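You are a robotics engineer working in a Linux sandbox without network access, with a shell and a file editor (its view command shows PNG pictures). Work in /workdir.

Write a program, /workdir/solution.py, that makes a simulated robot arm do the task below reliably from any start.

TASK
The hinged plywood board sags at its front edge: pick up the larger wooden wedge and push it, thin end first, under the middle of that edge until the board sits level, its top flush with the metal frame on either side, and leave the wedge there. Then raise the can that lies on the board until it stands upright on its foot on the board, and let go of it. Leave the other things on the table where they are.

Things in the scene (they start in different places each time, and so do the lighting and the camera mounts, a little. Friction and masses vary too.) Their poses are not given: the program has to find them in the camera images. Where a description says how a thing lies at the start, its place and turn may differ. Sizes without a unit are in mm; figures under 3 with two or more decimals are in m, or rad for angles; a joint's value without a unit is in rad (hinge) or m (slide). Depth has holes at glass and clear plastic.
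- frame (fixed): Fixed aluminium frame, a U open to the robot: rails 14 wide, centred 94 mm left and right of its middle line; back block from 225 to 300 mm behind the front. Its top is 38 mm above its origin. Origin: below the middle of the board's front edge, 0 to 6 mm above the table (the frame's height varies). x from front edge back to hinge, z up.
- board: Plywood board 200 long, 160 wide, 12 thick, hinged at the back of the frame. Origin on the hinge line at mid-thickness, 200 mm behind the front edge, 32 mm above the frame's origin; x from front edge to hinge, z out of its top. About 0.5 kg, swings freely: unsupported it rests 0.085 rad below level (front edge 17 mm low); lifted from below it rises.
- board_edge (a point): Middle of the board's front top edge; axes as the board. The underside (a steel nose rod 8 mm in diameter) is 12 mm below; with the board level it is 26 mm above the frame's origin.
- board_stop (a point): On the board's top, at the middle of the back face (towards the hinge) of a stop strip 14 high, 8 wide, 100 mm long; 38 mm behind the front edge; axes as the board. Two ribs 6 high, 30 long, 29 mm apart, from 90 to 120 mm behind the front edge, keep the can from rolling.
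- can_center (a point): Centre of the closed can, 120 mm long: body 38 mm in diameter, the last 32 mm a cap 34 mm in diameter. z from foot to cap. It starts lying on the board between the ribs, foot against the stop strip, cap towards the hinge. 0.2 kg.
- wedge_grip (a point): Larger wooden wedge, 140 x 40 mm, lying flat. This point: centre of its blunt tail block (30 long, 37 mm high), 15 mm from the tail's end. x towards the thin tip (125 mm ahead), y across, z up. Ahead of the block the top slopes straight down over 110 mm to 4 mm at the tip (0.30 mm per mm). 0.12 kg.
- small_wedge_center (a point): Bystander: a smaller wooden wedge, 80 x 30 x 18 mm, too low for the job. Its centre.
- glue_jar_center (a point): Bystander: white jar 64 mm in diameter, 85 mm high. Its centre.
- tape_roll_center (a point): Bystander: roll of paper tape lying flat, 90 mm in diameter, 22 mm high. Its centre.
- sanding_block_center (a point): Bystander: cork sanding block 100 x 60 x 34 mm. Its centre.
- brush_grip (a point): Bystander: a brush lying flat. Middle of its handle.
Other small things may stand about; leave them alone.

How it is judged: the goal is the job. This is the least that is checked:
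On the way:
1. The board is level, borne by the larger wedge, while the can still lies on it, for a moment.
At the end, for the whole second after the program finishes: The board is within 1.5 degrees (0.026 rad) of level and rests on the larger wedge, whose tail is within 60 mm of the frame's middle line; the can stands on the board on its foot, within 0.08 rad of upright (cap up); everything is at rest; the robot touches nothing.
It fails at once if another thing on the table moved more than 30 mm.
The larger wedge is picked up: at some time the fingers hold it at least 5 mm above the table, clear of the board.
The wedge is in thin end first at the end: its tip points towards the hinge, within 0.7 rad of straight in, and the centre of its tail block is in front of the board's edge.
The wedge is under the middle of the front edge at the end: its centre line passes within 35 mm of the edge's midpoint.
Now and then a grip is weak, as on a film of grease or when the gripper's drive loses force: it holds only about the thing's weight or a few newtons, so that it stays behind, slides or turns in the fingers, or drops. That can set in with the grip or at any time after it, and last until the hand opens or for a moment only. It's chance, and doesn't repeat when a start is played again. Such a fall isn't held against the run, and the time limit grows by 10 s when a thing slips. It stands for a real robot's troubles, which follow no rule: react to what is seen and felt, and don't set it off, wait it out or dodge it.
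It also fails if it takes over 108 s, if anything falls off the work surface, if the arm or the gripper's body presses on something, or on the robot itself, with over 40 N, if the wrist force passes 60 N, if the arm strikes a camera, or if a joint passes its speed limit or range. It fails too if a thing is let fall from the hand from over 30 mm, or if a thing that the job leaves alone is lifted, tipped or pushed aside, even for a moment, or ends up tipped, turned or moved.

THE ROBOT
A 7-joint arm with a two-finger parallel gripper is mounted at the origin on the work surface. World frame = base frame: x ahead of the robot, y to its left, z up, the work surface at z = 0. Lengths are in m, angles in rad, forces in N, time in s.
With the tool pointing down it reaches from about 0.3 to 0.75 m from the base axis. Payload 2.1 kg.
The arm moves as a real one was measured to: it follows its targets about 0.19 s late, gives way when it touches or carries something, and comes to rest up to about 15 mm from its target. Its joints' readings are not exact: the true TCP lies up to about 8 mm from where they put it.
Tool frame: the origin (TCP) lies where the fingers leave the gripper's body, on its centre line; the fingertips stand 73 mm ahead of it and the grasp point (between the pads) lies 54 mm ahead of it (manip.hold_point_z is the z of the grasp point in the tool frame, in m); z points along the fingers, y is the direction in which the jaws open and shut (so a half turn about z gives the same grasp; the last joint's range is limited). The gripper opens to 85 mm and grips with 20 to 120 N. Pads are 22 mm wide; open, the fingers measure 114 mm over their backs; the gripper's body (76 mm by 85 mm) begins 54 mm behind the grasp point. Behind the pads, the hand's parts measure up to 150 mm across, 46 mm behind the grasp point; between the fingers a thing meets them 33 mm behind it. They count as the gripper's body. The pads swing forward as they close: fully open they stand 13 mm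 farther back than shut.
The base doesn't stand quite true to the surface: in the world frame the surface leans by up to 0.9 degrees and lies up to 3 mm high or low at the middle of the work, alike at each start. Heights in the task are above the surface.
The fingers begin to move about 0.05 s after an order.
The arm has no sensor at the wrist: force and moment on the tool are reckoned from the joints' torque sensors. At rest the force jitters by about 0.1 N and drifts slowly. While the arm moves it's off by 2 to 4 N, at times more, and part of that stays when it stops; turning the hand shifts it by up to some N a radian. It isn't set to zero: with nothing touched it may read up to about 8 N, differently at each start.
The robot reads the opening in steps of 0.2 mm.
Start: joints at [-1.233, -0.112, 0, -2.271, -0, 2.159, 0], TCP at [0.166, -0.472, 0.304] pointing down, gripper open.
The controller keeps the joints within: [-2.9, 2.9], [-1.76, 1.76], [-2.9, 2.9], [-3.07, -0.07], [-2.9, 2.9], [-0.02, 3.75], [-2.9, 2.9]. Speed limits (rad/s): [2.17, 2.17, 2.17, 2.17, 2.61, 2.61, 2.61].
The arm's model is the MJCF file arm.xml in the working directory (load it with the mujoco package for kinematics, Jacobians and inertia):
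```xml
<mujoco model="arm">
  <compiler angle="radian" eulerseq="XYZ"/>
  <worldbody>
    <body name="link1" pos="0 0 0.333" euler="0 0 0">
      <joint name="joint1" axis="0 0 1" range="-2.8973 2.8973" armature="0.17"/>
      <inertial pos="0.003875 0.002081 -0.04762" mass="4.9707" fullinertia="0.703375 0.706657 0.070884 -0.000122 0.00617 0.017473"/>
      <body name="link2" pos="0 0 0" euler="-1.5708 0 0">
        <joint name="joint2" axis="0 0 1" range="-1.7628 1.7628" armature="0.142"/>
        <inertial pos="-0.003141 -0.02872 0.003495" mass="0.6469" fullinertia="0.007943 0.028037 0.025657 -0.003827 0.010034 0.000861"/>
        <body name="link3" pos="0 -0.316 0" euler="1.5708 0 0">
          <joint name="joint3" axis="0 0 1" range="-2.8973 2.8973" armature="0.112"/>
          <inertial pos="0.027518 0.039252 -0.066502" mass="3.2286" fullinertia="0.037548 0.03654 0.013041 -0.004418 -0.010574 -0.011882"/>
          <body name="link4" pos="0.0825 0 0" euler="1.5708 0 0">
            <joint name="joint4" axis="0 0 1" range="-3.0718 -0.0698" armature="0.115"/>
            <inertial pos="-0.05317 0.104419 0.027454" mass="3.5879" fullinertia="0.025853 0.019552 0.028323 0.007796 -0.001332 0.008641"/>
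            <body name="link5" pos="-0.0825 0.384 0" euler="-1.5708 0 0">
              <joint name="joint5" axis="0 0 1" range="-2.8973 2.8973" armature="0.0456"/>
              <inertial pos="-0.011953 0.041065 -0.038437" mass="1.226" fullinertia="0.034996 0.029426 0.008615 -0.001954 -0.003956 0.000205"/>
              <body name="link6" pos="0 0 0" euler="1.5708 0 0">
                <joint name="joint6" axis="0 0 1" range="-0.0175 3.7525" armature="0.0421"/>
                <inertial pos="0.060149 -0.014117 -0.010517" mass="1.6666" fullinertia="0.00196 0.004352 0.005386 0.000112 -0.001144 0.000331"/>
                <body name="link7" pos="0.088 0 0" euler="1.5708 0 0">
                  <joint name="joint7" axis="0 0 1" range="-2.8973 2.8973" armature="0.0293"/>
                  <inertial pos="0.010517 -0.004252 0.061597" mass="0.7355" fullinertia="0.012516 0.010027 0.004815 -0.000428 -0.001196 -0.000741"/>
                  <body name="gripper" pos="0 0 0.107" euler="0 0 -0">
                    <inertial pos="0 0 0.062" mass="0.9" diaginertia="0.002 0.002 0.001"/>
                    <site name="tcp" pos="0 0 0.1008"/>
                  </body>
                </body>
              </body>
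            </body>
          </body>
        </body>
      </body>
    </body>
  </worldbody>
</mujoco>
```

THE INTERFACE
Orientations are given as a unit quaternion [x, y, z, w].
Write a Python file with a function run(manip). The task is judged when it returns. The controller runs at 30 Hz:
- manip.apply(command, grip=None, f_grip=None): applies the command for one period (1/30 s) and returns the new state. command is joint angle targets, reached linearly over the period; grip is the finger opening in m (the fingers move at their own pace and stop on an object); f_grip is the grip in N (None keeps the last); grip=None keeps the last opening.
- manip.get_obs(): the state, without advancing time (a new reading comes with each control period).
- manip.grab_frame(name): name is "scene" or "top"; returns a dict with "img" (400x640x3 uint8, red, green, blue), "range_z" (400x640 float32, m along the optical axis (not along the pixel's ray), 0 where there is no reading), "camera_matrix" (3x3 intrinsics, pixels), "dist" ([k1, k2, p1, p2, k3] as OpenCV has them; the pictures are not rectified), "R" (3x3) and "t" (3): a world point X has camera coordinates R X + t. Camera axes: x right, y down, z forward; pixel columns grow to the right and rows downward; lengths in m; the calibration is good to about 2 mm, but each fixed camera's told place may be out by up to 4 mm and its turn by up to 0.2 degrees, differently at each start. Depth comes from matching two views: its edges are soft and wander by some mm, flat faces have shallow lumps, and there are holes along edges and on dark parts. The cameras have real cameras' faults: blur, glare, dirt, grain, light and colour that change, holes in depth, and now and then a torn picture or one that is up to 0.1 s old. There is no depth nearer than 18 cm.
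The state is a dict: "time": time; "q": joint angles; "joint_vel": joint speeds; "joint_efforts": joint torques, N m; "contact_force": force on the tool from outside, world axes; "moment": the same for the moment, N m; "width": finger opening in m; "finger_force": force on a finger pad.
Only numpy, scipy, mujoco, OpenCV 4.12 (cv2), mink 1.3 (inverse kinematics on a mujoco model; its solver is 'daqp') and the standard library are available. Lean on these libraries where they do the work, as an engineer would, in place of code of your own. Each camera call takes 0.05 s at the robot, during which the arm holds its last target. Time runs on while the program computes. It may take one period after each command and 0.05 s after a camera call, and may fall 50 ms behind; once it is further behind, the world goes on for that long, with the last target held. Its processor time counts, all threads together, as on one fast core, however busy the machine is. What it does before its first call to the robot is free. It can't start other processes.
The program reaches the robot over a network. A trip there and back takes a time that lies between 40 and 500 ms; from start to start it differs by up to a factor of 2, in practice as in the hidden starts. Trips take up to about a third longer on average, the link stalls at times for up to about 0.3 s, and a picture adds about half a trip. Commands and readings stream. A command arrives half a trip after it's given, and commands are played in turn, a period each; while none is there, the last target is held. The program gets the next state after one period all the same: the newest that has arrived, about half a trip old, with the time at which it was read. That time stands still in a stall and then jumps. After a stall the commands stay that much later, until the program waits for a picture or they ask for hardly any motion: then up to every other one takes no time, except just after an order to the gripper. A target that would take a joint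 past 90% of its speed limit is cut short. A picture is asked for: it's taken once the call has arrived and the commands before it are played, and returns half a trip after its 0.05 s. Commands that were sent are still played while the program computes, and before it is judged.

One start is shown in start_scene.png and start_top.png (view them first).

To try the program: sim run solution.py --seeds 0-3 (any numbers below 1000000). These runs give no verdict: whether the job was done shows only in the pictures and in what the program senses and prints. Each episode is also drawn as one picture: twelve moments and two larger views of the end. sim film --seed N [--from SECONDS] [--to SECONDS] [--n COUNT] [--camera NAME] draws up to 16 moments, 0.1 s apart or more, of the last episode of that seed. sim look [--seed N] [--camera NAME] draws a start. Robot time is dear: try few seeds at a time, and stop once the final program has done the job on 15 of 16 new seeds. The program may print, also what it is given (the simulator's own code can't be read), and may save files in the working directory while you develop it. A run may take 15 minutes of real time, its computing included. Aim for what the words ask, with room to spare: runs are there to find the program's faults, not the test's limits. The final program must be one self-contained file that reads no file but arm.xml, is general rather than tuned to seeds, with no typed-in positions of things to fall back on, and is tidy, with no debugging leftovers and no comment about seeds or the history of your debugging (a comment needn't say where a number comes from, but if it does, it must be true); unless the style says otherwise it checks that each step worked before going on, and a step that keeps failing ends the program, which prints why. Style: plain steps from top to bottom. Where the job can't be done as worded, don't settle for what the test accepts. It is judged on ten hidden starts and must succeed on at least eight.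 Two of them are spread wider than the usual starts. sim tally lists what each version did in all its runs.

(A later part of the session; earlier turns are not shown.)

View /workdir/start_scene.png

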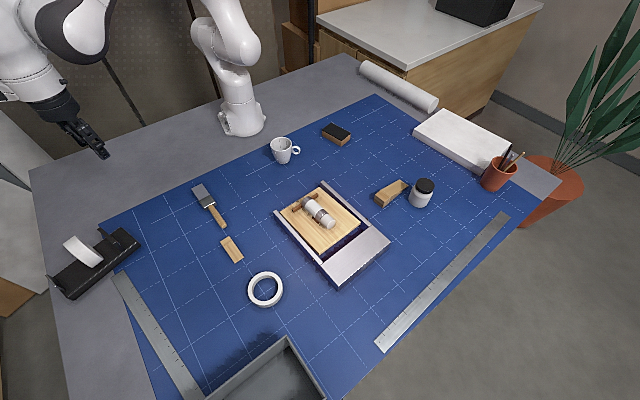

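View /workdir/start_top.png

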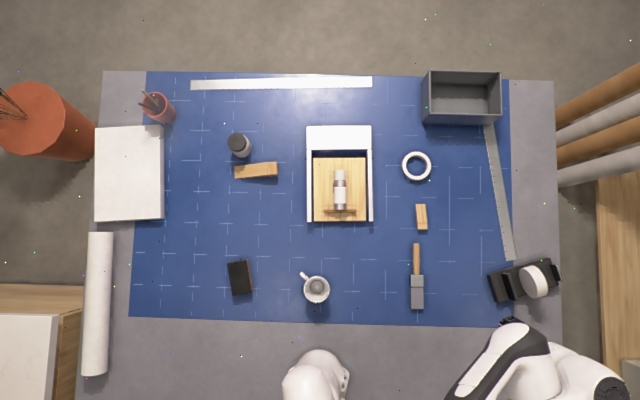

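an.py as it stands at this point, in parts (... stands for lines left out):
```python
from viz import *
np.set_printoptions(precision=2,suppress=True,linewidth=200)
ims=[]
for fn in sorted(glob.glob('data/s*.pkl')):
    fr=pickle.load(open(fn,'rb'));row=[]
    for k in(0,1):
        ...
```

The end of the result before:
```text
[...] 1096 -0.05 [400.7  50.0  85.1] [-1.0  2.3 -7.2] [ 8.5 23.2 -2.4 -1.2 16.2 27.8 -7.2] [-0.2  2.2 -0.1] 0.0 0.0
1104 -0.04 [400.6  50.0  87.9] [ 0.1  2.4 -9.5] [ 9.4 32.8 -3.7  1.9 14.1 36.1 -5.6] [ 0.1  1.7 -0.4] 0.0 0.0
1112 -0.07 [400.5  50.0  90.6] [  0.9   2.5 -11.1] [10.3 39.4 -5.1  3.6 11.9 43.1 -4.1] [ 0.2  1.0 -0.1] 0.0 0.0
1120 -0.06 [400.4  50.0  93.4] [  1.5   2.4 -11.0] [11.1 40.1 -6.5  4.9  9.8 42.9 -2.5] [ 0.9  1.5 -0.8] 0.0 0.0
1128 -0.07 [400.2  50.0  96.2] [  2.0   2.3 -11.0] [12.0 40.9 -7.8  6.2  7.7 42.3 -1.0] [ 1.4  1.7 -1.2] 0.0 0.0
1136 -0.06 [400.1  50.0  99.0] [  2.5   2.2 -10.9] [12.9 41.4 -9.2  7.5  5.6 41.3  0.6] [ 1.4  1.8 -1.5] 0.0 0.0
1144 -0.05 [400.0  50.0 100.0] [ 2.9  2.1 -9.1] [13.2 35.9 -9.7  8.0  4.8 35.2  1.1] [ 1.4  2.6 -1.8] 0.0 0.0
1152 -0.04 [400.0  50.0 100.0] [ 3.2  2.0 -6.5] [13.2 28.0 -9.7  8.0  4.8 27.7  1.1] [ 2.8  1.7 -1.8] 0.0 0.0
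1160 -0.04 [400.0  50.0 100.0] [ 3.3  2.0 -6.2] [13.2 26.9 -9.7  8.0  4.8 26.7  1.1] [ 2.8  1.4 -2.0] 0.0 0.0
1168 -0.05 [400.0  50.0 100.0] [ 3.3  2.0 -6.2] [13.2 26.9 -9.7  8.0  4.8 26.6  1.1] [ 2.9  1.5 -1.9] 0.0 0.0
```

```bash
cd /workdir; cat > solution.py <<'E'
"""Level a sagging board with a wedge, then stand the can up on it.

Things are found by fitting their known shapes to the depth pictures. All poses are 4x4
matrices in the table frame: the world frame, tipped so that the table is the plane z = 0.
A hand pose is the pose of the grasp point, with the axes of the tool.
"""
from collections import deque
from itertools import product

import cv2
import mink
import mujoco
import numpy as np
from numpy.linalg import inv, norm
from scipy.optimize import least_squares
from scipy.spatial import ConvexHull, cKDTree
from scipy.spatial.transform import Rotation, Slerp

DT = 1 / 30
TRIES = 4                                # per step
WORK_CENTRE = np.array([0.5, 0.0, 0.0])  # middle of the arm's reach
UP = np.array([0.0, 0.0, 1.0])

FRAME_TOP = 0.038
BOARD_LENGTH = 0.200
SAG = -0.085                             # pitch of the unsupported board
LEVEL_ENOUGH = 0.010
WEDGE_WIDTH, WEDGE_TIP, WEDGE_SLOPE = 0.040, 0.125, 0.30
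CAN_RADIUS, CAN_HALF = 0.019, 0.060
CAN_SPOT = 0.158                         # behind the front edge: free board between ribs and hinge

GRIP_FORCE = 60.0
FORCE_LIMIT = 30.0
WEDGE_GRIP_HEIGHT = 0.026
CAN_GRIP = 0.006                         # above the can's centre, so that it hangs foot down
CAN_OPENING = 0.062
CAN_LIFT = 0.020                         # clears the ribs and the stop strip
MARGIN = 0.016                           # wanted between the robot and other things


class StepFailed(Exception):
    """A step did not work; the message says why."""


# ---------------------------------------------------------------- poses and shapes

def pose(xyz=(0, 0, 0), yaw=0.0, pitch=0.0, roll=0.0):
    T = np.eye(4)
    T[:3, :3] = Rotation.from_euler("ZYX", [yaw, pitch, roll]).as_matrix()
    T[:3, 3] = xyz
    return T


def shifted(T, offset):
    T = T.copy()
    T[:3, 3] += offset
    return T


def transform(T, points):
    return np.asarray(points) @ T[:3, :3].T + T[:3, 3]


def heading(T):
    return np.arctan2(T[1, 0], T[0, 0])


def wrap(angle):
    return (angle + np.pi) % (2 * np.pi) - np.pi


def pose_gap(A, B):
    """Distance and angle between two poses."""
    turn = Rotation.from_matrix(A[:3, :3].T @ B[:3, :3])
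    return norm(A[:3, 3] - B[:3, 3]), turn.magnitude()


def straight(A, B):
    """Closely spaced poses from A to B, without A."""
    distance, angle = pose_gap(A, B)
    shares = np.linspace(0, 1, int(max(distance / 0.02, angle / 0.12)) + 2)[1:]
    turns = Slerp([0, 1], Rotation.from_matrix([A[:3, :3], B[:3, :3]]))(shares)
    poses = A + shares[:, None, None] * (B - A)
    poses[:, :3, :3] = turns.as_matrix()
    return list(poses)


class Solid:
    """A convex shape, given by its corners in mm."""

    def __init__(self, corners):
        self.corners = np.array(list(corners), float) / 1000
        self.planes = np.unique(ConvexHull(self.corners).equations.round(7), axis=0)

    def points(self, spacing=0.012):
        """A grid of points that fills the shape."""
        spans = zip(self.corners.min(0), self.corners.max(0))
        axes = [np.linspace(a, b, int((b - a) / spacing) + 2) for a, b in spans]
        grid = np.stack(np.meshgrid(*axes), -1).reshape(-1, 3)
        inside = (grid @ self.planes[:, :3].T + self.planes[:, 3]).max(1) < 1e-5
        return np.vstack([grid[inside], self.corners])


def box(x, y, z):
    return Solid(product(x, y, z))


def cylinder(radius, z):
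    angles = np.arange(12) * np.pi / 6
    return Solid((1.02 * radius * np.cos(a), 1.02 * radius * np.sin(a), h)
                 for a in angles for h in z)


def points_of(solids, spacing=0.012):
    return np.vstack([solid.points(spacing) for solid in solids])


FRAME = [box((0, 225), (87, 101), (-6, 38)), box((0, 225), (-101, -87), (-6, 38)),
         box((225, 300), (-101, 101), (-6, 38))]
SLAB = box((-200, 0), (-80, 80), (-6, 6))
BOARD = [SLAB, box((-170, -162), (-50, 50), (6, 20)),
         box((-110, -80), (14, 20), (6, 12)), box((-110, -80), (-20, -14), (6, 12))]
CAN = [cylinder(19, (-60, 28)), cylinder(17, (28, 60))]
WEDGE = [Solid((x, y, z) for y in (-20, 20)  # origin on the underside, below the tail's centre
               for x, z in ((-15, 0), (-15, 37), (15, 37), (125, 4), (125, 0)))]
POINT_DOWN = pose(roll=np.pi)


def fingertip(opening):
    """How far the fingertips stand ahead of the grasp point; they swing forward as they shut."""
    return 0.019 - 0.013 * (opening / 0.085) ** 2.6


def hand_shape(opening):
    """The gripper's body, and the finger, link and knuckle on either side."""
    half, tip = 500 * opening, 1000 * fingertip(opening)
    solids = [box((-38, 38), (-43, 43), (-200, -54))]
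    for side in (-1, 1):
        solids += [box((-11, 11), (side * half, side * (half + 14)), (tip - 40, tip)),
                   box((-20, 20), (side * half, side * (half + 14)), (-60, tip - 39)),
                   Solid((x, side * y, z) for x in (-14, 14) for y, z in (
                       (half, tip - 32), (half + 14, tip - 32), (half + 33, tip - 48),
                       (max(68, half + 33), -85), (half, -85)))]
    return solids


def board_pose(frame, pitch):
    return frame @ pose((BOARD_LENGTH, 0, 0.032), pitch=pitch)


def cradle_pose(frame, pitch):
    """Pose of the can when it lies between the ribs."""
    return board_pose(frame, pitch) @ pose((-0.102, 0, 0.025), pitch=np.pi / 2)


def station(frame, pitch, with_can=True):
    """Frame, board and lying can as a list of parts; a part is (pose, solids)."""
    parts = [(frame, FRAME), (board_pose(frame, pitch), BOARD)]
    return parts + [(cradle_pose(frame, pitch), CAN)] if with_can else parts


# ---------------------------------------------------------------- seeing

def cast(origin, rays, parts, depth=None):
    """The depth picture that the parts would give, in front of `depth` or the bare table."""
    flat = rays.reshape(-1, 3).T
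    depth = -origin[2] / flat[2] if depth is None else depth.ravel()
    for T, solids in parts:
        for solid in solids:
            normals = solid.planes[:, :3] @ T[:3, :3].T
            gaps = -(solid.planes[:, 3] + normals @ (origin - T[:3, 3]))
            rates = normals.astype(np.float32) @ flat
            with np.errstate(all="ignore"):
                hits = gaps.astype(np.float32)[:, None] / rates
            enter = np.where(rates < 0, hits, 0).max(0)
            leave = np.where(rates > 0, hits, np.inf).min(0)
            depth = np.where((enter < leave) & (enter < depth), enter, depth)
    return depth.reshape(rays.shape[:2])


class Camera:
    """A fixed camera, levelled on the table, and its latest picture."""

    def __init__(self, manip, name, noise):
        self.manip, self.name, self.noise = manip, name, noise
        self.scale = 1.0
        shot = self.look(3)
        self.K, self.dist = np.array(shot["camera_matrix"]), np.array(shot["dist"])
        self.R = np.array(shot["R"])
        self.origin = -self.R.T @ shot["t"]
        pixels = np.indices(self.depth.shape)[::-1].reshape(2, -1).T.astype(float)
        plane = cv2.undistortPoints(pixels[:, None], self.K, self.dist)[:, 0]
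        self.rays = (np.c_[plane, np.ones(len(plane))] @ self.R).reshape(*self.depth.shape, 3)

        points = self.points()[::3] - WORK_CENTRE
        points = points[(np.hypot(points[:, 0], 0.7 * points[:, 1]) < 0.33)
                        & (abs(points[:, 2]) < 0.03)]
        terms = np.c_[points[:, :2], np.ones(len(points))]
        table = np.ones(len(points), bool)
        for tolerance in (0.010, 0.006, 0.005, 0.005, 0.005):
            slopes = np.linalg.lstsq(terms[table], points[table, 2], rcond=None)[0]
            table = abs(points[:, 2] - terms @ slopes) < tolerance
        self.scale = self.origin[2] / (self.origin[2] - slopes[2])
        self.depth *= self.scale
        self.lean = Rotation.from_rotvec([-slopes[1], slopes[0], 0])
        lean = self.lean.as_matrix()
        self.origin = lean @ (self.origin - WORK_CENTRE) + WORK_CENTRE
        self.rays = (self.rays @ lean.T).astype(np.float32)
        self.R = self.R @ lean.T

    def look(self, count):
        """Keep the median depth of some pictures, NaN where none has a reading."""
        shots = [self.manip.grab_frame(self.name) for _ in range(count)]
        depths = np.stack([shot["range_z"] for shot in shots])
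        valid = (depths > 0).sum(0)[None]
        depths = np.sort(np.where(depths > 0, depths, np.nan), axis=0)
        middle = np.take_along_axis(depths, np.vstack([(valid - 1) // 2, valid // 2]), 0)
        self.depth = self.scale * middle.mean(0)
        self.image = shots[-1]["img"]
        return shots[-1]

    def points(self):
        seen = np.isfinite(self.depth)
        return self.origin + self.rays[seen] * self.depth[seen, None]

    def pixels(self, points):
        local = (points - self.origin) @ self.R.T
        return cv2.projectPoints(local, np.zeros(3), np.zeros(3), self.K, self.dist)[0][:, 0]

    def window(self, parts):
        """Rays and measured depth of the patch of the picture around the parts."""
        uv = self.pixels(np.vstack([transform(T, s.corners) for T, solids in parts for s in solids]))
        size = np.array(self.depth.shape[::-1])
        low = np.clip(uv.min(0).astype(int) - 6, 0, size - 2)
        high = np.clip(uv.max(0).astype(int) + 7, low + 2, size)
        patch = np.s_[low[1]:high[1], low[0]:high[0]]
        return np.ascontiguousarray(self.rays[patch]), self.depth[patch]


def fit(cameras, build, starts, steps, around=(), hand=()):
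    """Fit the parameters of the parts build(x) to the depth pictures, from the best of the starts.

    `around` are known parts nearby, and `hand` parts whose pixels are left out. Returns the
    parameters and the share of the parts' visible pixels that bear them out.
    """
    starts, steps = np.array(starts, float), np.array(steps)
    patches = []
    for camera in cameras:
        rays, seen = camera.window([part for x in starts for part in build(x)])
        behind = cast(camera.origin, rays, around)
        first = cast(camera.origin, rays, build(starts[0]), behind)
        covered = (cast(camera.origin, rays, hand, first) < first).astype(np.uint8)
        usable = np.isfinite(seen) & (cv2.dilate(covered, np.ones((3, 3))) == 0)
        patches.append((camera, rays, behind, usable, seen[usable]))

    def expected(x):
        parts = build(x)
        return np.concatenate([
            cv2.GaussianBlur(cast(camera.origin, rays, parts, behind), (0, 0), 1.2)[usable]
            for camera, rays, behind, usable, _ in patches])

    measured = np.concatenate([seen for *_, seen in patches])
    empty = np.concatenate([behind[usable] for _, _, behind, usable, _ in patches])
    if len(measured) < 100:
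        return starts[0], 0.0

    def jacobian(x):
        return np.stack([(expected(x + e) - expected(x - e)) / (2 * e.sum())
                         for e in np.diag(steps)], 1)

    start = min(starts, key=lambda x: np.log1p(((expected(x) - measured) / 0.008) ** 2).sum())
    x = least_squares(lambda x: expected(x) - measured, start, jacobian, loss="cauchy",
                      f_scale=0.005, x_scale=steps, max_nfev=10, ftol=1e-3).x
    model = expected(x)
    relief, error = empty - model, measured - model
    visible = (relief > 0.012) & (error > -0.04)
    agree = abs(error[visible]) < np.maximum(0.006, 0.3 * relief[visible])
    return x, agree.sum() / max(visible.sum(), 40)


CELL, MAP_CORNER, MAP_SIZE = 0.004, np.array([0.12, -0.6]), (220, 300)
MAP_XY = MAP_CORNER + CELL * np.indices(MAP_SIZE).transpose(1, 2, 0)


def height_map(cameras):
    """Height of whatever stands on the table, on the grid MAP_XY."""
    maps = []
    for camera in cameras:
        points = camera.points()
        cells = np.round((points[:, :2] - MAP_CORNER) / CELL).astype(int)
        keep = ((cells >= 0) & (cells < MAP_SIZE)).all(1) & (abs(points[:, 2] - 0.07) < 0.11)
        heights = np.full(MAP_SIZE, -1, np.float32)
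        np.maximum.at(heights, tuple(cells[keep].T), points[keep, 2])
        maps.append(heights)
    maps = np.array(maps)
    count = (maps > -1).sum(0)
    heights = np.where(count > 0, (maps * (maps > -1)).sum(0) / np.maximum(count, 1), -1)
    heights = heights.astype(np.float32)
    for _ in range(4):
        heights = np.where(heights > -1, heights, cv2.dilate(heights, np.ones((3, 3))))
    return cv2.medianBlur(np.maximum(heights, 0), 3)


def heights_of(parts, xy=MAP_XY):
    """Height map of the parts, as seen from far above."""
    far = 50.0
    rays = np.dstack([xy / far, -np.ones(xy.shape[:2])]).astype(np.float32)
    return (far - cast(far * UP, rays, parts)).astype(np.float32)


def footprint(parts, margin):
    outside = (heights_of(parts) < 0.001).astype(np.uint8)
    return CELL * cv2.distanceTransform(outside, cv2.DIST_L2, 5) <= margin


def search(heights, parts, length, middle, yaws):
    """Best (x, y, yaw) on a height map for parts that are centred `middle` ahead of the origin."""
    n = int(0.65 * length / CELL)
    grid = CELL * (np.indices((2 * n + 1, 2 * n + 1)).transpose(1, 2, 0) - n)
    template = heights_of(parts, grid + (middle, 0))
    mask = cv2.dilate((template > 0.001).astype(np.float32), np.ones((5, 5)))
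    padded = np.pad(heights, n)
    costs = []
    for yaw in yaws:
        turn = cv2.getRotationMatrix2D((n, n), np.degrees(yaw), 1)
        shape, weight = (cv2.warpAffine(a, turn, a.shape) for a in (template, mask))
        cost = cv2.matchTemplate(padded, shape, cv2.TM_SQDIFF, mask=weight)
        costs.append(cost / (weight ** 2).sum())
    k, i, j = np.unravel_index(np.argmin(costs), np.shape(costs))
    return [*(MAP_XY[i, j] - middle * np.array([np.cos(yaws[k]), np.sin(yaws[k])])), yaws[k]]


class Scene:
    """What the cameras tell about the frame, the board, the wedge, the can and the rest."""

    def __init__(self, manip):
        self.top = Camera(manip, "top", noise=0.003)
        self.side = Camera(manip, "scene", noise=0.0015)
        self.cameras = [self.top, self.side]
        self.pitch = SAG
        self.frame = self.find_frame()
        self.board_top = self.frame[2, 3] + FRAME_TOP
        self.pitch_errors = {c: self.raw_pitch(c)[0] - SAG for c in self.cameras}
        self.wedge = self.find_wedge()

        known = footprint(station(self.frame, SAG) + [(self.wedge, WEDGE)], 0.012)
        self.others = np.where(known, 0, height_map(self.cameras))
        self.obstacles = cKDTree(np.vstack([
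            np.c_[MAP_XY[self.others > z], np.minimum(self.others[self.others > z], z + 0.008)]
            for z in np.arange(0.008, 0.18, 0.008)]))
        self.station_points = cKDTree(np.vstack([
            transform(T, points_of(solids, 0.006)) for T, solids in station(self.frame, SAG)]))

    def look(self, count=2):
        for camera in self.cameras:
            camera.look(count)

    def clearance(self, points, with_station=True):
        """Least distance from the points to the other things, counted up to 0.1 m."""
        trees = [self.obstacles, self.station_points] if with_station else [self.obstacles]
        return min(0.1, *(t.query(points, distance_upper_bound=0.1)[0].min() for t in trees))

    def find_frame(self):
        """Find the frame in each camera, and shift the cameras so that they agree on it."""
        def build(x):
            return station(pose(x[:3], x[3]), SAG)

        x, y, yaw = search(height_map(self.cameras), build([0, 0, 0.003, 0]), 0.3, 0.15,
                           np.arange(-1.2, 1.2, 0.08))
        fits = {}
        for camera in self.cameras:
            found, support = fit([camera], build, [[x, y, 0.003, yaw]], [0.0015, 0.0015, 0.001, 0.01])
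            if support > 0.6:
                fits[camera] = found
        if not fits:
            raise StepFailed("the frame is not to be seen")
        mean = np.mean(list(fits.values()), axis=0)
        for camera, found in fits.items():
            camera.origin[:2] += mean[:2] - found[:2]
        return pose(mean[:3], mean[3])

    def raw_pitch(self, camera):
        """The board's pitch from the bare parts of its top, and the weight of that reading."""
        rays, seen = camera.window(station(self.frame, 0))
        points = camera.origin + rays * seen[..., None]
        pitch = self.pitch
        for gate in (0.025, 0.010, 0.007):
            board = board_pose(self.frame, pitch)
            slab = cast(camera.origin, rays, [(board, [SLAB])], np.full(seen.shape, np.inf))
            bare = slab <= cast(camera.origin, rays, station(self.frame, pitch))
            bare = cv2.erode(bare.astype(np.uint8), np.ones((5, 5))) > 0
            x, _, z = transform(inv(board), points[bare & np.isfinite(seen)]).T
            near = abs(z - 0.006) < gate
            if near.sum() < 60:
                return self.pitch, 0.0
            lever, rise = -x[near], z[near] - 0.006
            pitch += lever @ rise / (lever @ lever)
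        return pitch, lever @ lever / camera.noise ** 2

    def measure_pitch(self):
        """The board's pitch (front edge up is positive), less each camera's error at rest."""
        readings = np.array([self.raw_pitch(c) for c in self.cameras])
        if not readings[:, 1].any():
            raise StepFailed("the board is not to be seen")
        errors = [self.pitch_errors[c] for c in self.cameras]
        self.pitch = np.average(readings[:, 0] - errors, weights=readings[:, 1])
        return self.pitch

    def find_wedge(self, near=None):
        """Pose of the wedge lying on the table: somewhere along the pose `near`, or anywhere."""
        def build(x):
            return [(pose((x[0], x[1], 0), x[2]), WEDGE)]

        if near is None:
            starts = [search(height_map(self.cameras), build([0, 0, 0]), 0.14, 0.055,
                             np.arange(36) * np.pi / 18)]
        else:
            starts = [[*transform(near, (s, 0, 0))[:2], heading(near)]
                      for s in np.arange(-0.1, 0.03, 0.01)]
        x, support = fit(self.cameras, build, starts, [0.002, 0.002, 0.03],
                         station(self.frame, self.pitch))
        if support > 0.7:
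            return build(x)[0][0]
        if near is not None:
            return self.find_wedge()
        raise StepFailed("the wedge is not to be seen lying flat on the table")

    def find_held_wedge(self, expected, hand):
        """Pose of the wedge in the fingers, which let it slide and turn only in their own plane."""
        def build(x):
            return [(expected @ pose(x[:3], pitch=x[3]), WEDGE)]

        starts = [[0, y, 0, 0] for y in (0, -0.008, 0.008)]
        x, support = fit(self.cameras, build, starts, [0.002, 0.002, 0.001, 0.015],
                         station(self.frame, self.pitch), [(hand, hand_shape(WEDGE_WIDTH))])
        if support < 0.6:
            raise StepFailed("the wedge is not where the hand should hold it")
        return build(x)[0][0]

    def fit_can(self, guesses, hand=()):
        """Pose of the can from the best of some guessed poses."""
        def can_pose(x):
            turn = np.eye(4)
            turn[:3, :3] = Rotation.from_rotvec([x[3], x[4], 0]).as_matrix()
            return shifted(guesses[0] @ turn, x[:3])

        starts = []
        for guess in guesses:
            turn = Rotation.align_vectors([guesses[0][:3, :3].T @ guess[:3, 2]], [UP])[0]
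            starts.append([*(guess - guesses[0])[:3, 3], *turn.as_rotvec()[:2]])
        around = station(self.frame, self.pitch, with_can=False) + [(self.wedge, WEDGE)]
        x, support = fit(self.cameras, lambda x: [(can_pose(x), CAN)], starts,
                         [0.002, 0.002, 0.002, 0.03, 0.03], around, hand)
        if support < 0.6:
            raise StepFailed("the can is not to be seen clearly")
        return can_pose(x)

    def find_held_can(self, expected, hand):
        """Pose of the can in the fingers; it may have slid along its axis and turned on the pads."""
        guesses = [hand @ pose(pitch=turn) @ inv(hand) @ expected @ pose((0, 0, slide))
                   for turn in (0, -0.25, 0.25, -0.5, 0.5, -0.8, 0.8, -1.1, 1.1)
                   for slide in (0, -0.015, -0.03, 0.015)]
        return self.fit_can(guesses, [(hand, hand_shape(2 * CAN_RADIUS))])

    def find_can(self):
        """Pose of the can, lying or standing: it is what sticks out above all that is known."""
        known = station(self.frame, self.pitch, with_can=False) + [(self.wedge, WEDGE)]
        ground = cv2.dilate(np.maximum(heights_of(known), self.others), np.ones((3, 3)))
        heights = height_map(self.cameras)
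        new = cv2.morphologyEx((heights - ground > 0.016).astype(np.uint8), cv2.MORPH_OPEN,
                               np.ones((3, 3)))
        count, labels, stats, _ = cv2.connectedComponentsWithStats(new)
        blobs = sorted(range(1, count), key=lambda k: -stats[k, cv2.CC_STAT_AREA])
        for blob in (labels == k for k in blobs[:3]):
            centre = MAP_XY[blob].mean(0)
            top = np.percentile(heights[blob], 80)
            along = np.linalg.eigh(np.cov(MAP_XY[blob].T))[1][:, 1]
            if top - np.median(ground[blob]) > 0.08:
                guess = pose((*centre, np.median(ground[blob]) + CAN_HALF))
            else:
                guess = pose((*centre, top - CAN_RADIUS), np.arctan2(along[1], along[0]), np.pi / 2)
            try:
                can = self.fit_can([guess @ pose((0, 0, s)) for s in (0, -0.015, 0.015)])
            except StepFailed:
                continue
            return can if can[2, 2] > 0.7 or self.cap_is_ahead(can) else can @ pose(pitch=np.pi)
        raise StepFailed("the can is not to be seen")

    def cap_is_ahead(self, can):
        """Whether a lying can's z axis points to its cap: bare metal is darker than cap and label."""
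        across = np.cross(UP, can[:3, 2])
        grey = cv2.cvtColor(self.top.image, cv2.COLOR_RGB2GRAY).astype(np.float32)

        def brightness(stations):
            points = np.array([can[:3, 3] + z * can[:3, 2] + CAN_RADIUS * (np.cos(a) * UP + np.sin(a) * across)
                               for z in stations for a in np.linspace(-0.7, 0.7, 7)])
            uv = self.top.pixels(points).astype(np.float32)
            return cv2.remap(grey, uv[None], None, cv2.INTER_LINEAR).mean()

        metal = np.array([-0.054, -0.050, -0.046, 0.014, 0.018, 0.022])
        return brightness(metal) < brightness(-metal)


# ---------------------------------------------------------------- moving

class Arm:
    """Kinematics and motion. Joint friction is offset by a bias that is learnt at low speed."""

    LAG, LINK_TICKS = 0.19, 6

    def __init__(self, manip, lean):
        self.manip = manip
        self.model = mujoco.MjModel.from_xml_path("arm.xml")
        self.model.site("tcp").pos[2] += manip.hold_point_z
        self.base = self.model.body("link1")
        self.base.pos = lean.apply(self.base.pos - WORK_CENTRE) + WORK_CENTRE
        self.base.quat = lean.as_quat(scalar_first=True)
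        self.safe_range = self.model.jnt_range + (0.04, -0.04)
        self.model.jnt_range += (0.12, -0.12)
        self.model.jnt_range[3, 1] = -0.55  # keeps the elbow bent
        self.config = mink.Configuration(self.model)
        self.reach = mink.FrameTask("tcp", "site", position_cost=1.0, orientation_cost=0.3)
        self.posture = mink.PostureTask(self.model, cost=0.003)
        self.limits = [mink.ConfigurationLimit(self.model)]

        self.state = manip.get_obs()
        self.home = np.array(self.state["q"])
        self.goal, self.bias, self.echo = self.home.copy(), np.zeros(7), self.home.copy()
        self.sent = deque([self.home], maxlen=self.LINK_TICKS)
        self.free_force = np.array(self.state["contact_force"])
        self.opening, self.holding = 0.085, False

    def pose_at(self, q):
        self.config.update(q)
        return self.config.get_transform_frame_to_world("tcp", "site").as_matrix()

    def hand(self):
        return self.pose_at(self.state["q"])

    def target(self):
        return self.pose_at(self.goal)

    def wrist_points(self, q):
        """Centres of the wrist's and the elbow's joints."""
        self.config.update(q)
        return self.config.data.xpos[[4, 6, 7]].copy()

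    def correct(self, offset):
        """Take note that the hand really is `offset` away from where the joints put it."""
        self.base.pos += offset

    def solve(self, poses, q):
        """Joint angles for a row of hand poses, starting near q; None if one is out of reach."""
        path = []
        self.config.update(np.clip(q, *self.model.jnt_range.T))
        for T in poses:
            self.reach.set_target(mink.SE3.from_matrix(T))
            for _ in range(40):
                self.posture.set_target(self.config.q)
                step = mink.solve_ik(self.config, [self.reach, self.posture], 1.0, "daqp",
                                     limits=self.limits)
                self.config.integrate_inplace(step / max(1.0, abs(step).max() / 0.3), 1.0)
                if norm(self.reach.compute_error(self.config)) < 2e-4:
                    break
            else:
                return None
            path.append(self.config.q.copy())
        return np.array(path)

    def natural(self, hand):
        """A first guess at the joint angles for a hand pose that points roughly down."""
        azimuth = np.arctan2(hand[1, 3], hand[0, 3])
        return np.array([azimuth, 0.3, 0, -2.0, 0, 2.3, wrap(azimuth - heading(hand))])

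    def force(self):
        return np.array(self.state["contact_force"]) - self.free_force

    def tick(self, learn=True):
        """Run one control period. `echo` is where a frictionless arm would be reported now."""
        command = np.clip(self.goal + self.bias, *self.safe_range.T)
        before = self.state["time"]
        self.state = self.manip.apply(command, self.opening, GRIP_FORCE)
        self.sent.append(command)
        self.echo += (self.sent[0] - self.echo) * DT / self.LAG
        if abs(command - self.echo).max() > 0.09:
            self.bias *= 0.95
        elif learn and self.state["time"] > before:
            self.bias += 0.15 * (self.echo - self.state["q"] - self.bias)
            self.bias = np.clip(self.bias, -0.08, 0.08)

    def check(self):
        if norm(self.force()) > FORCE_LIMIT:
            self.relax()
            raise StepFailed("the hand ran into something")
        if self.holding and self.state["width"] < 0.025:
            self.holding = False
            raise StepFailed("the thing slipped out of the fingers")

    def wait(self, seconds):
        for _ in range(round(seconds / DT)):
            self.tick(learn=False)

    def relax(self):
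        """Stop pressing: make the place where the arm is its target."""
        start, end = self.goal + self.bias, np.array(self.state["q"])
        self.bias[:] = 0
        for share in np.linspace(0, 1, 3 + int(abs(end - start).max() / 0.03))[1:]:
            self.goal = start + share * (end - start)
            self.tick(learn=False)
        self.wait(0.4)

    def follow(self, path, speed=0.25, joint_speed=1.2):
        """Run smoothly through joint angles, within peak speeds of the hand and of the joints."""
        path = np.vstack([self.goal, path])
        places = np.array([self.pose_at(q)[:3, 3] for q in path])
        spans = np.maximum(norm(np.diff(places, axis=0), axis=1) / speed,
                           abs(np.diff(path, axis=0)).max(1) / joint_speed)
        times = np.r_[0, np.cumsum(spans + 1e-6)]
        count = int(max(0.4, np.pi / 2 * times[-1]) / DT)
        for t in times[-1] * (1 - np.cos(np.linspace(0, np.pi, count + 1)[1:])) / 2:
            self.goal = np.array([np.interp(t, times, joint) for joint in path.T])
            self.tick()
            self.check()

    def move(self, poses, speed=0.25):
        path = self.solve(poses, self.goal)
        if path is None:
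            raise StepFailed("the arm cannot reach a pose it needs")
        self.follow(path, speed)

    def move_to(self, hand, speed=0.25):
        self.move(straight(self.target(), hand), speed)

    def settle(self, tolerance=0.002, timeout=2.0):
        """Wait until the hand is at rest on its target, or as near as friction lets it come."""
        target = self.target()
        for n in range(round(timeout / DT)):
            self.tick()
            self.check()
            distance, angle = pose_gap(self.hand(), target)
            still = abs(np.array(self.state["joint_vel"])).max() < 0.025
            if n > 8 and still and distance < tolerance and angle < 8 * tolerance:
                return

    def lower_until_touch(self, depth, threshold=4.5, speed=0.018):
        """Go down slowly, at most by `depth`; tell whether the hand met something."""
        start, rest = self.target(), self.force()[2]
        path = self.solve([shifted(start, -depth * UP)], self.goal)
        if path is None:
            raise StepFailed("the arm cannot reach down")
        count, first = int(depth / speed / DT) + 1, self.goal
        for n in range(1, count + 20):
            self.goal = first + min(1.0, n / count) * (path[0] - first)
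            self.tick()
            self.check()
            on_pads = not self.holding and self.state["finger_force"] > 1.0
            if on_pads or self.force()[2] - rest > threshold:
                self.relax()
                return True
        return False

    def fingers(self, opening):
        """Move the fingers and wait until they have stopped."""
        self.opening, self.holding = opening, False
        self.wait(0.4)
        widths = deque(maxlen=4)
        for _ in range(60):
            before = self.state["time"]
            self.tick(learn=False)
            if self.state["time"] > before:
                widths.append(self.state["width"])
            arrived = abs(self.state["width"] - opening) < 0.003 or (
                opening == 0 and self.state["finger_force"] > 0)
            if arrived and len(widths) == 4 and np.ptp(widths) < 0.0005:
                return

    def grip(self, width, name):
        self.fingers(0.0)
        if abs(self.state["width"] - width) > 0.006:
            raise StepFailed(f"the fingers closed to {1000 * self.state['width']:.0f} mm, not on the {name}")
        self.holding = True

    def rise(self, height=0.19):
        """Lift the hand straight up, clear of everything on the table."""
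        hand = self.target()
        for inward in (0.0, 0.1, 0.2):
            goal = shifted(hand, (*(-inward * hand[:2, 3]), max(0.0, height - hand[2, 3])))
            path = self.solve(straight(hand, goal), self.goal)
            if path is not None:
                return self.follow(path)
        raise StepFailed("the arm cannot lift the hand")

    def swing_to(self, q):
        """Move in joint space; for use high above the table."""
        self.follow(np.linspace(self.goal, q, 10)[1:], speed=0.7, joint_speed=1.4)

    def park(self):
        """Get out of the cameras' way."""
        self.rise()
        self.swing_to(np.r_[-0.9, self.home[1:6], self.goal[6]])
        self.wait(0.3)


# ---------------------------------------------------------------- step 1: the wedge

def wedge_on_line(scene, tip_depth, height=0.0):
    """Pose of the wedge on the frame's middle line, its tip `tip_depth` behind the front edge."""
    wedge = scene.frame @ pose((tip_depth - WEDGE_TIP, 0, 0))
    wedge[2, 3] = height
    return wedge


def level_depth(scene):
    """How far behind the edge the tip must be for the slope to bear the nose rod at level height."""
    return (scene.frame[2, 3] + 0.026 - 0.004) / WEDGE_SLOPE + 0.003


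def is_under_board(scene, wedge):
    x, y, _ = transform(inv(scene.frame) @ wedge, (WEDGE_TIP, 0, 0))
    return 0 < x < 0.15 and abs(y) < 0.08 and abs(wrap(heading(wedge) - heading(scene.frame))) < 0.7


def choose_wedge_grip(scene):
    """Pose of the hand on the wedge, and its opening: on the tail, unless something is in the way."""
    options = []
    shifts = (0.0,) if is_under_board(scene, scene.wedge) else (0.0, 0.025, 0.05)
    for shift, opening in product(shifts, (0.075, 0.066, 0.058)):
        grip = pose((shift, 0, WEDGE_GRIP_HEIGHT - 0.06 * shift)) @ POINT_DOWN
        room = scene.clearance(transform(scene.wedge @ grip, points_of(hand_shape(opening))))
        if room > MARGIN:
            return grip, opening
        options.append((room, grip, opening))
    room, grip, opening = max(options, key=lambda option: option[0])
    if room < 0.004:
        raise StepFailed("there is no room for the hand around the wedge")
    return grip, opening


def plan_carry(scene, grip, end):
    """Wedge poses from where it lies to above `end`: low and around things, so a fall is harmless."""
    body = np.vstack([points_of(WEDGE, 0.02), transform(grip, points_of(hand_shape(WEDGE_WIDTH), 0.03))])
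    body = body[body[:, 2] < 0.11]
    centre = np.array([0.04, 0, 0])
    a, b = transform(scene.wedge, centre), transform(end, centre)
    azimuth = np.arctan2(scene.wedge[1, 3], scene.wedge[0, 3])
    yaw = azimuth + wrap(heading(scene.wedge) - azimuth)  # unwound as the last joint must turn
    s = np.linspace(0, 1, 21)[:, None]
    bends = sorted(product(np.arange(-0.24, 0.25, 0.06), repeat=2), key=norm)
    timings = [s, s ** 2, 1 - (1 - s) ** 2, 3 * s ** 2 - 2 * s ** 3]

    def route(bend, timing):
        places = a + s * (b - a) + 2 * s * (1 - s) * (*bend, 0)
        turns = Rotation.from_euler("z", yaw + timing * (heading(end) - yaw)).as_matrix()
        poses = np.tile(np.eye(4), (len(s), 1, 1))
        poses[:, :3, :3], poses[:, :3, 3] = turns, places - turns @ centre
        return poses

    def room(poses, height):
        points = np.einsum("nij,kj->nki", poses[:, :3, :3], body) + poses[:, None, :3, 3]
        return scene.clearance(points.reshape(-1, 3) + height * UP)

    for height, count in ((0.025, 37), (0.045, 21), (0.07, 9), (0.11, 1)):
        needed = min(0.022, room(np.array([scene.wedge, end]), height) - 0.002)
        for bend, timing in product(bends[:count], timings):
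            poses = route(bend, timing)
            if needed > 0.006 and room(poses[2::4], height) > needed and room(poses, height) > needed:
                return [shifted(T, height * UP) for T in poses]
    raise StepFailed("there is no free way for the wedge")


def grasp_wedge(arm, scene, grip, opening):
    hand = scene.wedge @ grip
    above = shifted(hand, 0.14 * UP)
    start = arm.solve([hand, above], arm.natural(hand))
    if start is None:
        raise StepFailed("the wedge is out of reach")
    arm.opening = opening
    arm.swing_to(start[-1])
    arm.move_to(shifted(hand, 0.08 * UP))
    arm.settle(0.003)
    arm.move_to(hand, 0.08)
    arm.settle()
    arm.grip(WEDGE_WIDTH, "wedge")


def carry_wedge(arm, scene, grip, route):
    """Carry the wedge to the board and see that it is lifted and still lies flat in the fingers."""
    arm.move_to(route[0] @ grip, 0.1)
    arm.settle(0.005)
    arm.move([T @ grip for T in route[1:]])
    if route[-1][2, 3] > 0.03:
        arm.settle(0.004)
        arm.move_to(shifted(route[-1], (0.025 - route[-1][2, 3]) * UP) @ grip, 0.1)
    arm.settle()
    scene.look()
    expected = arm.hand() @ inv(grip)
    wedge = scene.find_held_wedge(expected, arm.hand())
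    if pose_gap(wedge, expected)[1] > 0.06 or wedge[2, 3] < 0.008:
        raise StepFailed("the wedge has slipped in the fingers")
    sideways = expected[:3, 1]
    arm.correct(sideways * (sideways @ (wedge - expected)[:3, 3]))
    return wedge


def push_wedge(arm, scene, grip):
    """Slide the held wedge along the table until the board is seen to be level."""
    height = (arm.hand() @ inv(grip))[2, 3]
    depth = level_depth(scene) - 0.012
    for _ in range(5):
        scene.wedge = wedge_on_line(scene, depth)
        arm.move_to(wedge_on_line(scene, depth, height) @ grip, 0.05)
        arm.settle(0.002, timeout=1.2)
        scene.look()
        depth = transform(inv(scene.frame) @ arm.hand() @ inv(grip), (WEDGE_TIP, 0, 0))[0]
        pitch = scene.measure_pitch()
        print(f"board at {pitch:+.3f} rad with the wedge {1000 * depth:.0f} mm in")
        if abs(pitch) < 0.004:
            return
        depth -= pitch * BOARD_LENGTH / WEDGE_SLOPE
        if abs(depth - level_depth(scene)) > 0.018:
            raise StepFailed("the wedge does not follow the fingers")


def place_wedge(arm, scene):
    """One try: grasp the wedge, bring it to the board unless it is there, push it in, let go."""
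    grip, opening = choose_wedge_grip(scene)
    if is_under_board(scene, scene.wedge):
        grasp_wedge(arm, scene, grip, opening)
    else:
        route = plan_carry(scene, grip, wedge_on_line(scene, -0.022))
        grasp_wedge(arm, scene, grip, opening)
        wedge = carry_wedge(arm, scene, grip, route)
        grip = inv(wedge) @ arm.hand()
        if not arm.lower_until_touch(wedge[2, 3] + 0.008):
            raise StepFailed("the wedge did not meet the table")
        if grip[0, 3] > 0.014:
            scene.wedge = wedge_on_line(scene, -0.022)
            raise StepFailed("the wedge is not held by its tail")
    push_wedge(arm, scene, grip)
    arm.fingers(0.066)
    arm.rise()


def put_wedge_down(arm):
    """After a failed try: set the wedge on the table if it is still held, and open the hand."""
    drop = arm.hand()[2, 3] - WEDGE_GRIP_HEIGHT
    if arm.holding and drop > 0.004:
        arm.holding = False
        arm.relax()
        arm.lower_until_touch(drop, threshold=10.0, speed=0.03, pads=False)
    arm.fingers(0.062)


def level_board(arm, scene):
    for _ in range(TRIES):
        try:
            place_wedge(arm, scene)
            scene.look()
            pitch = scene.measure_pitch()
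            print(f"board at {pitch:+.3f} rad on the released wedge")
            if abs(pitch) < LEVEL_ENOUGH:
                return
        except StepFailed as reason:
            print(f"wedge: {reason}")
            put_wedge_down(arm)
        arm.park()
        scene.look()
        scene.measure_pitch()
        scene.wedge = scene.find_wedge(near=scene.wedge)
    raise StepFailed(f"the board is not level after {TRIES} tries")


# ---------------------------------------------------------------- step 2: the can

def can_spot(scene, height=0.0):
    """Centre of the can when it stands `height` above its place on the board."""
    return transform(scene.frame, (CAN_SPOT, 0, FRAME_TOP + CAN_HALF + height))


def is_on_board(scene, can):
    x, y, z = transform(inv(scene.frame), can[:3, 3])
    return 0 < x < BOARD_LENGTH and abs(y) < 0.08 and z > FRAME_TOP


def tilt_of(can):
    return np.arccos(np.clip(can[2, 2], -1, 1))


def raising_poses(scene, can, spin, lift):
    """Poses that raise a lying can with its foot kept low, while it spins about its own axis."""
    yaw, tilt = np.arctan2(can[1, 2], can[0, 2]), tilt_of(can)
    poses = []
    for s in np.linspace(0, 1, 15):
        angle = (1 - s) * tilt
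        place = can[:3, 3] + s * (can_spot(scene) - can[:3, 3])
        place[2] = scene.board_top + lift + CAN_HALF * abs(np.cos(angle)) + CAN_RADIUS * np.sin(angle)
        poses.append(pose(place, yaw, angle) @ pose(yaw=spin * s ** 1.5))
    return poses


def hand_room(arm, scene, path, extra=np.empty((0, 3))):
    """Least room around the hand, what it holds and the wrist, along a joint path above the board."""
    shape = points_of(hand_shape(2 * CAN_RADIUS), 0.03)
    hands = [arm.pose_at(q) for q in path]
    points = np.vstack([transform(T, shape) for T in hands])
    held = np.vstack([transform(T, extra) for T in hands])
    wrist = np.vstack([arm.wrist_points(q) for q in path])
    return min(scene.clearance(np.vstack([points, held]), with_station=False),
               points[:, 2].min() - scene.board_top,
               scene.clearance(wrist, with_station=False) - 0.07,
               wrist[:, 2].min() - scene.board_top - 0.07)


def plan_raise(arm, scene, can):
    """Choose the grip on a lying can, the joint angles above it, and the can's poses up to upright.

    The hand leans towards the cap, so that it ends pointing below the horizontal. The spin brings
    it to the side of the can, where the wrist has room and the oblique camera has a free view.
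    """
    yaw = np.arctan2(can[1, 2], can[0, 2])
    can = pose(can[:3, 3], yaw, tilt_of(can))
    view = scene.side.origin - can_spot(scene)
    bearing = np.arctan2(*can_spot(scene)[1::-1])
    open_hand, can_points = points_of(hand_shape(CAN_OPENING), 0.02), points_of(CAN, 0.03)
    sides = sorted((bearing + side * turn for turn in (1.3, 1.6, 1.0) for side in (-1, 1)),
                   key=lambda azimuth: -np.sign(np.cos(azimuth) * view[0] + np.sin(azimuth) * view[1] + 0.2))
    for lift, lean, azimuth, flip in product((CAN_LIFT, 0.07), (0.45, 0.35, 0.25, 0.15), sides, (0, np.pi)):
        grip = pose((0, 0, CAN_GRIP), pitch=np.pi / 2 + lean) @ pose(yaw=np.pi + flip)
        hand = can @ grip
        if abs(wrap(heading(hand) - bearing)) > 2.0:
            continue
        if scene.clearance(transform(hand, open_hand), not is_on_board(scene, can)) < 0.004:
            continue
        poses = raising_poses(scene, can, wrap(azimuth - yaw), lift)
        start = arm.solve([hand, shifted(hand, 0.07 * UP)], arm.natural(hand))
        path = None if start is None else arm.solve([T @ grip for T in poses], start[0])
        if path is None or abs(np.diff(path, axis=0)).max() > 0.45:
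            continue
        if hand_room(arm, scene, path, transform(inv(grip), can_points)) > 0.012:
            return can, grip, start[1], poses
    raise StepFailed("there is no way to raise the can from where it lies")


def grasp_can(arm, scene, can, grip, above):
    """Feel for the surface with the fingers astride the can, back off to clear the ribs, and grip."""
    hand = can @ grip
    surface = scene.board_top if can[2, 3] > scene.board_top else 0.0

    def lowest(T, opening):
        return transform(T, np.vstack([s.corners for s in hand_shape(opening)]))[:, 2].min()

    gap = lowest(hand, CAN_OPENING) - surface
    arm.opening = CAN_OPENING
    arm.swing_to(above)
    arm.settle(0.003)
    arm.move_to(shifted(hand, (0.014 - gap) * UP), 0.08)
    arm.settle()
    if not arm.lower_until_touch(0.03):
        raise StepFailed("the fingers did not meet the surface under the can")
    error = surface - lowest(arm.hand(), CAN_OPENING)
    if abs(error) > 0.016:
        raise StepFailed("the fingers came down on the can")
    arm.correct(error * UP)
    tips = max(surface + 0.008, can[2, 3] - 0.013)
    hand = shifted(hand, (tips - lowest(hand, 2 * CAN_RADIUS)) * UP)
    arm.move_to(hand, 0.05)
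    arm.settle(0.0015)
    arm.grip(2 * CAN_RADIUS, "can")
    return inv(can) @ arm.hand()


def hold_upright(arm, scene, grip):
    """Look at the can in the hand and correct the hand until the can hangs upright over its place."""
    for _ in range(3):
        arm.settle()
        scene.look()
        can = scene.find_held_can(arm.hand() @ inv(grip), arm.hand())
        grip[:] = inv(can) @ arm.hand()
        off = norm((can[:3, 3] - can_spot(scene))[:2])
        print(f"can held {tilt_of(can):.3f} rad from upright, {1000 * off:.0f} mm from its place")
        if tilt_of(can) < 0.06 and off < 0.010:
            return can
        upright = pose(can_spot(scene, 0.012))
        upright[:3, :3] = Rotation.align_vectors([UP], [can[:3, 2]])[0].as_matrix() @ can[:3, :3]
        path = arm.solve(straight(arm.target(), upright @ grip), arm.goal)
        if path is None or hand_room(arm, scene, path) < 0.010:
            break
        arm.follow(path, 0.08, 0.6)
    raise StepFailed("the can has turned in the fingers")


def lay_can_back(arm, scene, grip, poses):
    """After a failed try: take a can that is still held back the way it came, and let go of it."""
    if arm.holding:
        now = arm.target() @ inv(grip)
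        reached = int(np.argmin([pose_gap(now, T)[1] for T in poses]))
        way = [T @ grip for T in poses[reached::-1]]
        try:
            arm.move(straight(arm.target(), way[0]) + way[1:], 0.12)
            arm.settle(0.004)
            arm.lower_until_touch(0.1, speed=0.025)
        except StepFailed as reason:
            print(f"can: {reason}")
    arm.fingers(CAN_OPENING)


def raise_can(arm, scene, can):
    """One try: grasp the lying can, turn it upright, set it down, let go and draw back."""
    can, grip, above, poses = plan_raise(arm, scene, can)
    try:
        grip = grasp_can(arm, scene, can, grip, above)
        arm.move_to(poses[0] @ grip, 0.08)
        arm.settle(0.006, timeout=0.8)
        arm.move([T @ grip for T in poses[1:]], 0.15)
        can = hold_upright(arm, scene, grip)
        if not arm.lower_until_touch(can[2, 3] - can_spot(scene)[2] + 0.012):
            raise StepFailed("the can did not meet the board")
    except StepFailed:
        lay_can_back(arm, scene, grip, poses)
        raise
    arm.fingers(0.085)
    hand = arm.target()
    arm.move_to(shifted(hand, 0.015 * UP) @ pose((0, 0, -0.075)), 0.1)
    arm.wait(0.3)


def stand_can(arm, scene):
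    can = scene.fit_can([cradle_pose(scene.frame, scene.pitch)])
    for _ in range(TRIES):
        try:
            raise_can(arm, scene, can)
            scene.look()
            can = scene.fit_can([pose(can_spot(scene))])
        except StepFailed as reason:
            print(f"can: {reason}")
            arm.park()
            scene.look()
            can = scene.find_can()
        if tilt_of(can) < 0.15 and is_on_board(scene, can):
            print(f"the can stands on the board, seen {tilt_of(can):.3f} rad from upright")
            return
    raise StepFailed(f"the can does not stand after {TRIES} tries")


def run(manip):
    try:
        scene = Scene(manip)
        arm = Arm(manip, Rotation.concatenate([c.lean for c in scene.cameras]).mean())
        level_board(arm, scene)
        stand_can(arm, scene)
        print("done")
    except StepFailed as reason:
        print(f"stopped: {reason}")
E
python - <<'E'
import re
s=open('/workdir/solution.py').read()
s=s.replace("        arm.holding = False\n        arm.relax()\n        arm.lower_until_touch(drop, threshold=10.0, speed=0.03, pads=False)","        arm.holding = False\n        arm.relax()\n        arm.lower_until_touch(drop, threshold=10.0, speed=0.03)")
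s=s.replace('on_pads = not self.holding and','on_pads = self.opening > 0 and')
open('/workdir/solution.py','w').write(s)
E
cat > off.py <<'E'
import pickle,glob,time,sys,numpy as np
import solution as S
from solution import *
np.set_printoptions(precision=3,suppress=True,linewidth=200)
of=S.fit
def lf(*a,**k):
    x,s=of(*a,**k);print('     fit',x,round(s,2));return x,s
S.fit=lf
class M:
    hold_point_z=.0539
    def __init__(s,fr): s.fr={n:[f for f in fr if f['name']==n] for n in('top','scene')};s.i=0
    def grab_frame(s,n): s.i+=1;return s.fr[n][s.i%len(s.fr[n])]
    def get_obs(s): return dict(q=np.array([-1.233,-0.112,0,-2.271,0,2.159,0]),contact_force=np.zeros(3),time=0)
for fn in sorted(glob.glob('data/s*.pkl')):
    m=M(pickle.load(open(fn,'rb')));t=time.time();sc=Scene(m);arm=Arm(m,sc.top.lean);t1=time.time()
    print(fn,'scene %.1fs'%(t1-t),np.array(list(sc.pitch_errors.values())))
    g,o=choose_wedge_grip(sc);r=plan_carry(sc,g,wedge_on_line(sc,-.022));t2=time.time()
    st=arm.solve([sc.wedge@g],arm.natural(sc.wedge@g));p=arm.solve([T@g for T in r],st[0])
    print('  grip',g[:3,3],o,'room',sc.clearance(transform(sc.wedge@g,points_of(hand_shape(o)))),'h',r[0][2,3],'%.1fs'%(t2-t1),p[0],p[-1],'stage room',sc.clearance(transform(wedge_on_line(sc,-.022)@g,points_of(hand_shape(.04))),False))
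    c=sc.find_can();print('  can',transform(inv(sc.frame),c[:3,3]),sc.frame[:3,:3].T@c[:3,2]);t2=time.time()
    can,g,ab,ps=plan_raise(arm,sc,cradle_pose(sc.frame,0));p=arm.solve([T@g for T in ps],ab)
    print('  raise %.1fs'%(time.time()-t2),(can@g)[:3,2],(ps[-1]@g)[:3,2],p[0],p[-1],hand_room(arm,sc,p))
E
OMP_NUM_THREADS=1 python off.py
```

```text
     fit [ 0.51   0.161 -0.     0.247] 0.94
     fit [ 0.513  0.154 -0.     0.252] 0.95
     fit [ 0.562 -0.313  3.841] 0.96
data/s214797651.pkl scene 3.9s [0.002 0.002]
  grip [0.    0.    0.026] 0.075 room 0.05687025157139944 h 0.025 0.2s [-0.512  0.597  0.002 -1.837  0.007  2.424  1.926] [-0.349  0.034  0.65  -2.762 -0.028  2.787  0.078] stage room 0.06231730685730331
     fit [ 0.  0.  0. -0. -0.] 0.88
  can [0.098 0.    0.048] [ 1.     0.011 -0.   ]
  raise 0.1s [-0.421 -0.107 -0.9  ] [ 0.477 -0.764 -0.435] [ 0.277  0.898  0.005 -1.178  0.02   1.624  0.023] [ 1.135  0.882 -0.692 -1.661 -0.738  2.168  2.14 ] 0.018547112639457866
     fit [0.479 0.033 0.004 0.053] 0.94
     fit [0.477 0.037 0.003 0.05 ] 0.94
     fit [ 0.449 -0.335  1.284] 0.91
data/s214799961.pkl scene 3.5s [ 0.004 -0.002]
  grip [0.    0.    0.026] 0.075 room 0.054143454858809094 h 0.045 1.6s [-0.641  0.354 -0.    -2.18  -0.     2.529 -1.925] [-0.244 -0.19   0.375 -2.931  0.19   2.744 -0.102] stage room 0.01016941547481622
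     fit [ 0.  0.  0.  0. -0.] 0.89
  can [0.097 0.001 0.048] [ 1.     0.027 -0.   ]
  raise 0.1s [-0.434 -0.022 -0.9  ] [ 0.299 -0.849 -0.435] [ 0.064  0.692  0.001 -1.536  0.009  1.774  0.009] [ 0.846  0.678 -0.517 -1.863 -0.964  2.088  2.312] 0.018547140511103184
     fit [ 0.561  0.015  0.004 -0.232] 0.95
     fit [ 0.554  0.017  0.004 -0.233] 0.96
     fit [0.445 0.425 6.067] 0.91
data/s214801615.pkl scene 3.6s [0.001 0.001]
  grip [0.05  0.    0.023] 0.075 room 0.01134735560703919 h 0.025 0.2s [ 0.694  0.586  0.002 -1.849  0.007  2.438  0.906] [ 0.232  0.204 -0.141 -2.516  0.083  2.714  0.251] stage room 0.1
     fit [ 0.  0.  0.  0. -0.] 0.86
  can [ 0.097 -0.     0.048] [ 1.    -0.013 -0.   ]
  raise 0.1s [-0.423  0.1   -0.9  ] [ 0.216 -0.874 -0.435] [-0.058  0.98   0.019 -1.024  0.071  1.559  0.172] [ 0.793  0.928 -0.693 -1.577 -0.706  2.15   2.098] 0.018546188382611226
     fit [ 0.548 -0.019 -0.    -0.273] 0.95
     fit [ 0.541 -0.019 -0.    -0.274] 0.95
     fit [ 0.521 -0.217  3.246] 0.95
data/s214802424.pkl scene 3.6s [-0.002 -0.001]
  grip [0.    0.    0.026] 0.075 room 0.037028930000266067 h 0.025 0.1s [-0.399  0.41   0.002 -2.159  0.007  2.562  2.634] [-0.5    0.076  0.528 -2.711 -0.085  2.771  0.38 ] stage room 0.06635205809367567
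     fit [-0.  0.  0. -0.  0.] 0.91
  can [0.096 0.    0.048] [ 1.    -0.002 -0.   ]
  raise 0.1s [-0.419  0.117 -0.9  ] [ 0.163 -0.885 -0.435] [-0.116  0.931  0.017 -1.127  0.067  1.608  0.152] [ 0.747  0.906 -0.689 -1.626 -0.726  2.16   2.125] 0.01854699402191807
     fit [ 0.526  0.111  0.004 -0.237] 0.94
     fit [ 0.526  0.115  0.005 -0.236] 0.96
     fit [0.51  0.403 4.942] 0.92
data/s214841760.pkl scene 2.8s [-0.003  0.004]
  grip [0.    0.    0.026] 0.075 room 0.028526923491205527 h 0.025 1.1s [ 0.664  0.598  0.003 -1.819  0.01   2.415  1.999] [ 0.31   0.077  0.054 -2.689  0.009  2.762  0.592] stage room 0.03802676485606108
     fit [ 0.  0.  0. -0.  0.] 0.84
  can [ 0.096 -0.     0.047] [ 1.     0.006 -0.   ]
  raise 0.1s [-0.423  0.102 -0.9  ] [ 0.336 -0.835 -0.435] [ 0.065  0.846  0.027 -1.267  0.125  1.676  0.282] [ 0.925  0.829 -0.631 -1.689 -0.811  2.135  2.178] 0.01854709292487125
     fit [ 0.524  0.064  0.001 -0.067] 0.94
     fit [ 0.528  0.068  0.001 -0.071] 0.96
     fit [ 0.47  -0.212  4.955] 0.94
data/s214844540.pkl scene 2.7s [0.    0.002]
  grip [0.    0.    0.026] 0.075 room 0.1 h 0.025 0.1s [-0.425  0.303  0.001 -2.339  0.003  2.637  0.901] [-0.172  0.03   0.363 -2.765 -0.019  2.791  0.278] stage room 0.05445267154485564
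     fit [ 0.  0.  0. -0. -0.] 0.86
  can [0.095 0.    0.048] [ 1.    -0.026 -0.   ]
  raise 0.1s [-0.434  0.03  -0.9  ] [ 0.31  -0.845 -0.435] [ 0.059  0.866  0.012 -1.236  0.054  1.652  0.121] [ 0.916  0.854 -0.66  -1.683 -0.783  2.149  2.169] 0.018547215342656805
     fit [ 0.587  0.049  0.002 -0.12 ] 0.93
     fit [ 0.588  0.049  0.002 -0.119] 0.96
     fit [0.579 0.313 4.104] 0.9
data/s214847520.pkl scene 3.3s [0.003 0.003]
  grip [0.05  0.    0.023] 0.075 room 0.02602321463073553 h 0.025 0.2s [ 0.454  0.517  0.003 -1.973  0.011  2.489  2.628] [-0.196  0.278  0.296 -2.409 -0.161  2.665  0.353] stage room 0.1
     fit [ 0.  0.  0. -0. -0.] 0.87
  can [ 0.097 -0.     0.048] [ 1.    -0.012 -0.   ]
  raise 0.3s [-0.34   0.041 -0.939] [ 0.288 -0.894 -0.343] [ 0.024  1.028  0.014 -0.937  0.046  1.614  0.141] [ 0.879  1.126 -0.796 -1.384 -0.595  2.106  2.034] 0.018880474585758117
     fit [ 0.478  0.072  0.003 -0.153] 0.95
     fit [ 0.478  0.074  0.004 -0.154] 0.95
     fit [0.423 0.441 0.001] 0.96
data/s214849042.pkl scene 3.3s [0.001 0.002]
  grip [0.05  0.    0.023] 0.075 room 0.010672878795142816 h 0.07 3.1s [ 0.747  0.512  0.002 -1.838  0.007  2.352  0.742] [ 0.444 -0.101 -0.231 -2.75  -0.037  2.651  0.4  ] stage room 0.049737631815372656
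     fit [ 0.  0.  0. -0.  0.] 0.79
  can [0.096 0.    0.047] [ 1.    -0.022 -0.   ]
  raise 0.1s [-0.43   0.066 -0.9  ] [ 0.307 -0.847 -0.435] [ 0.046  0.68   0.015 -1.558  0.09   1.794  0.171] [ 0.852  0.671 -0.512 -1.871 -0.971  2.088  2.32 ] 0.01854720414563797
```

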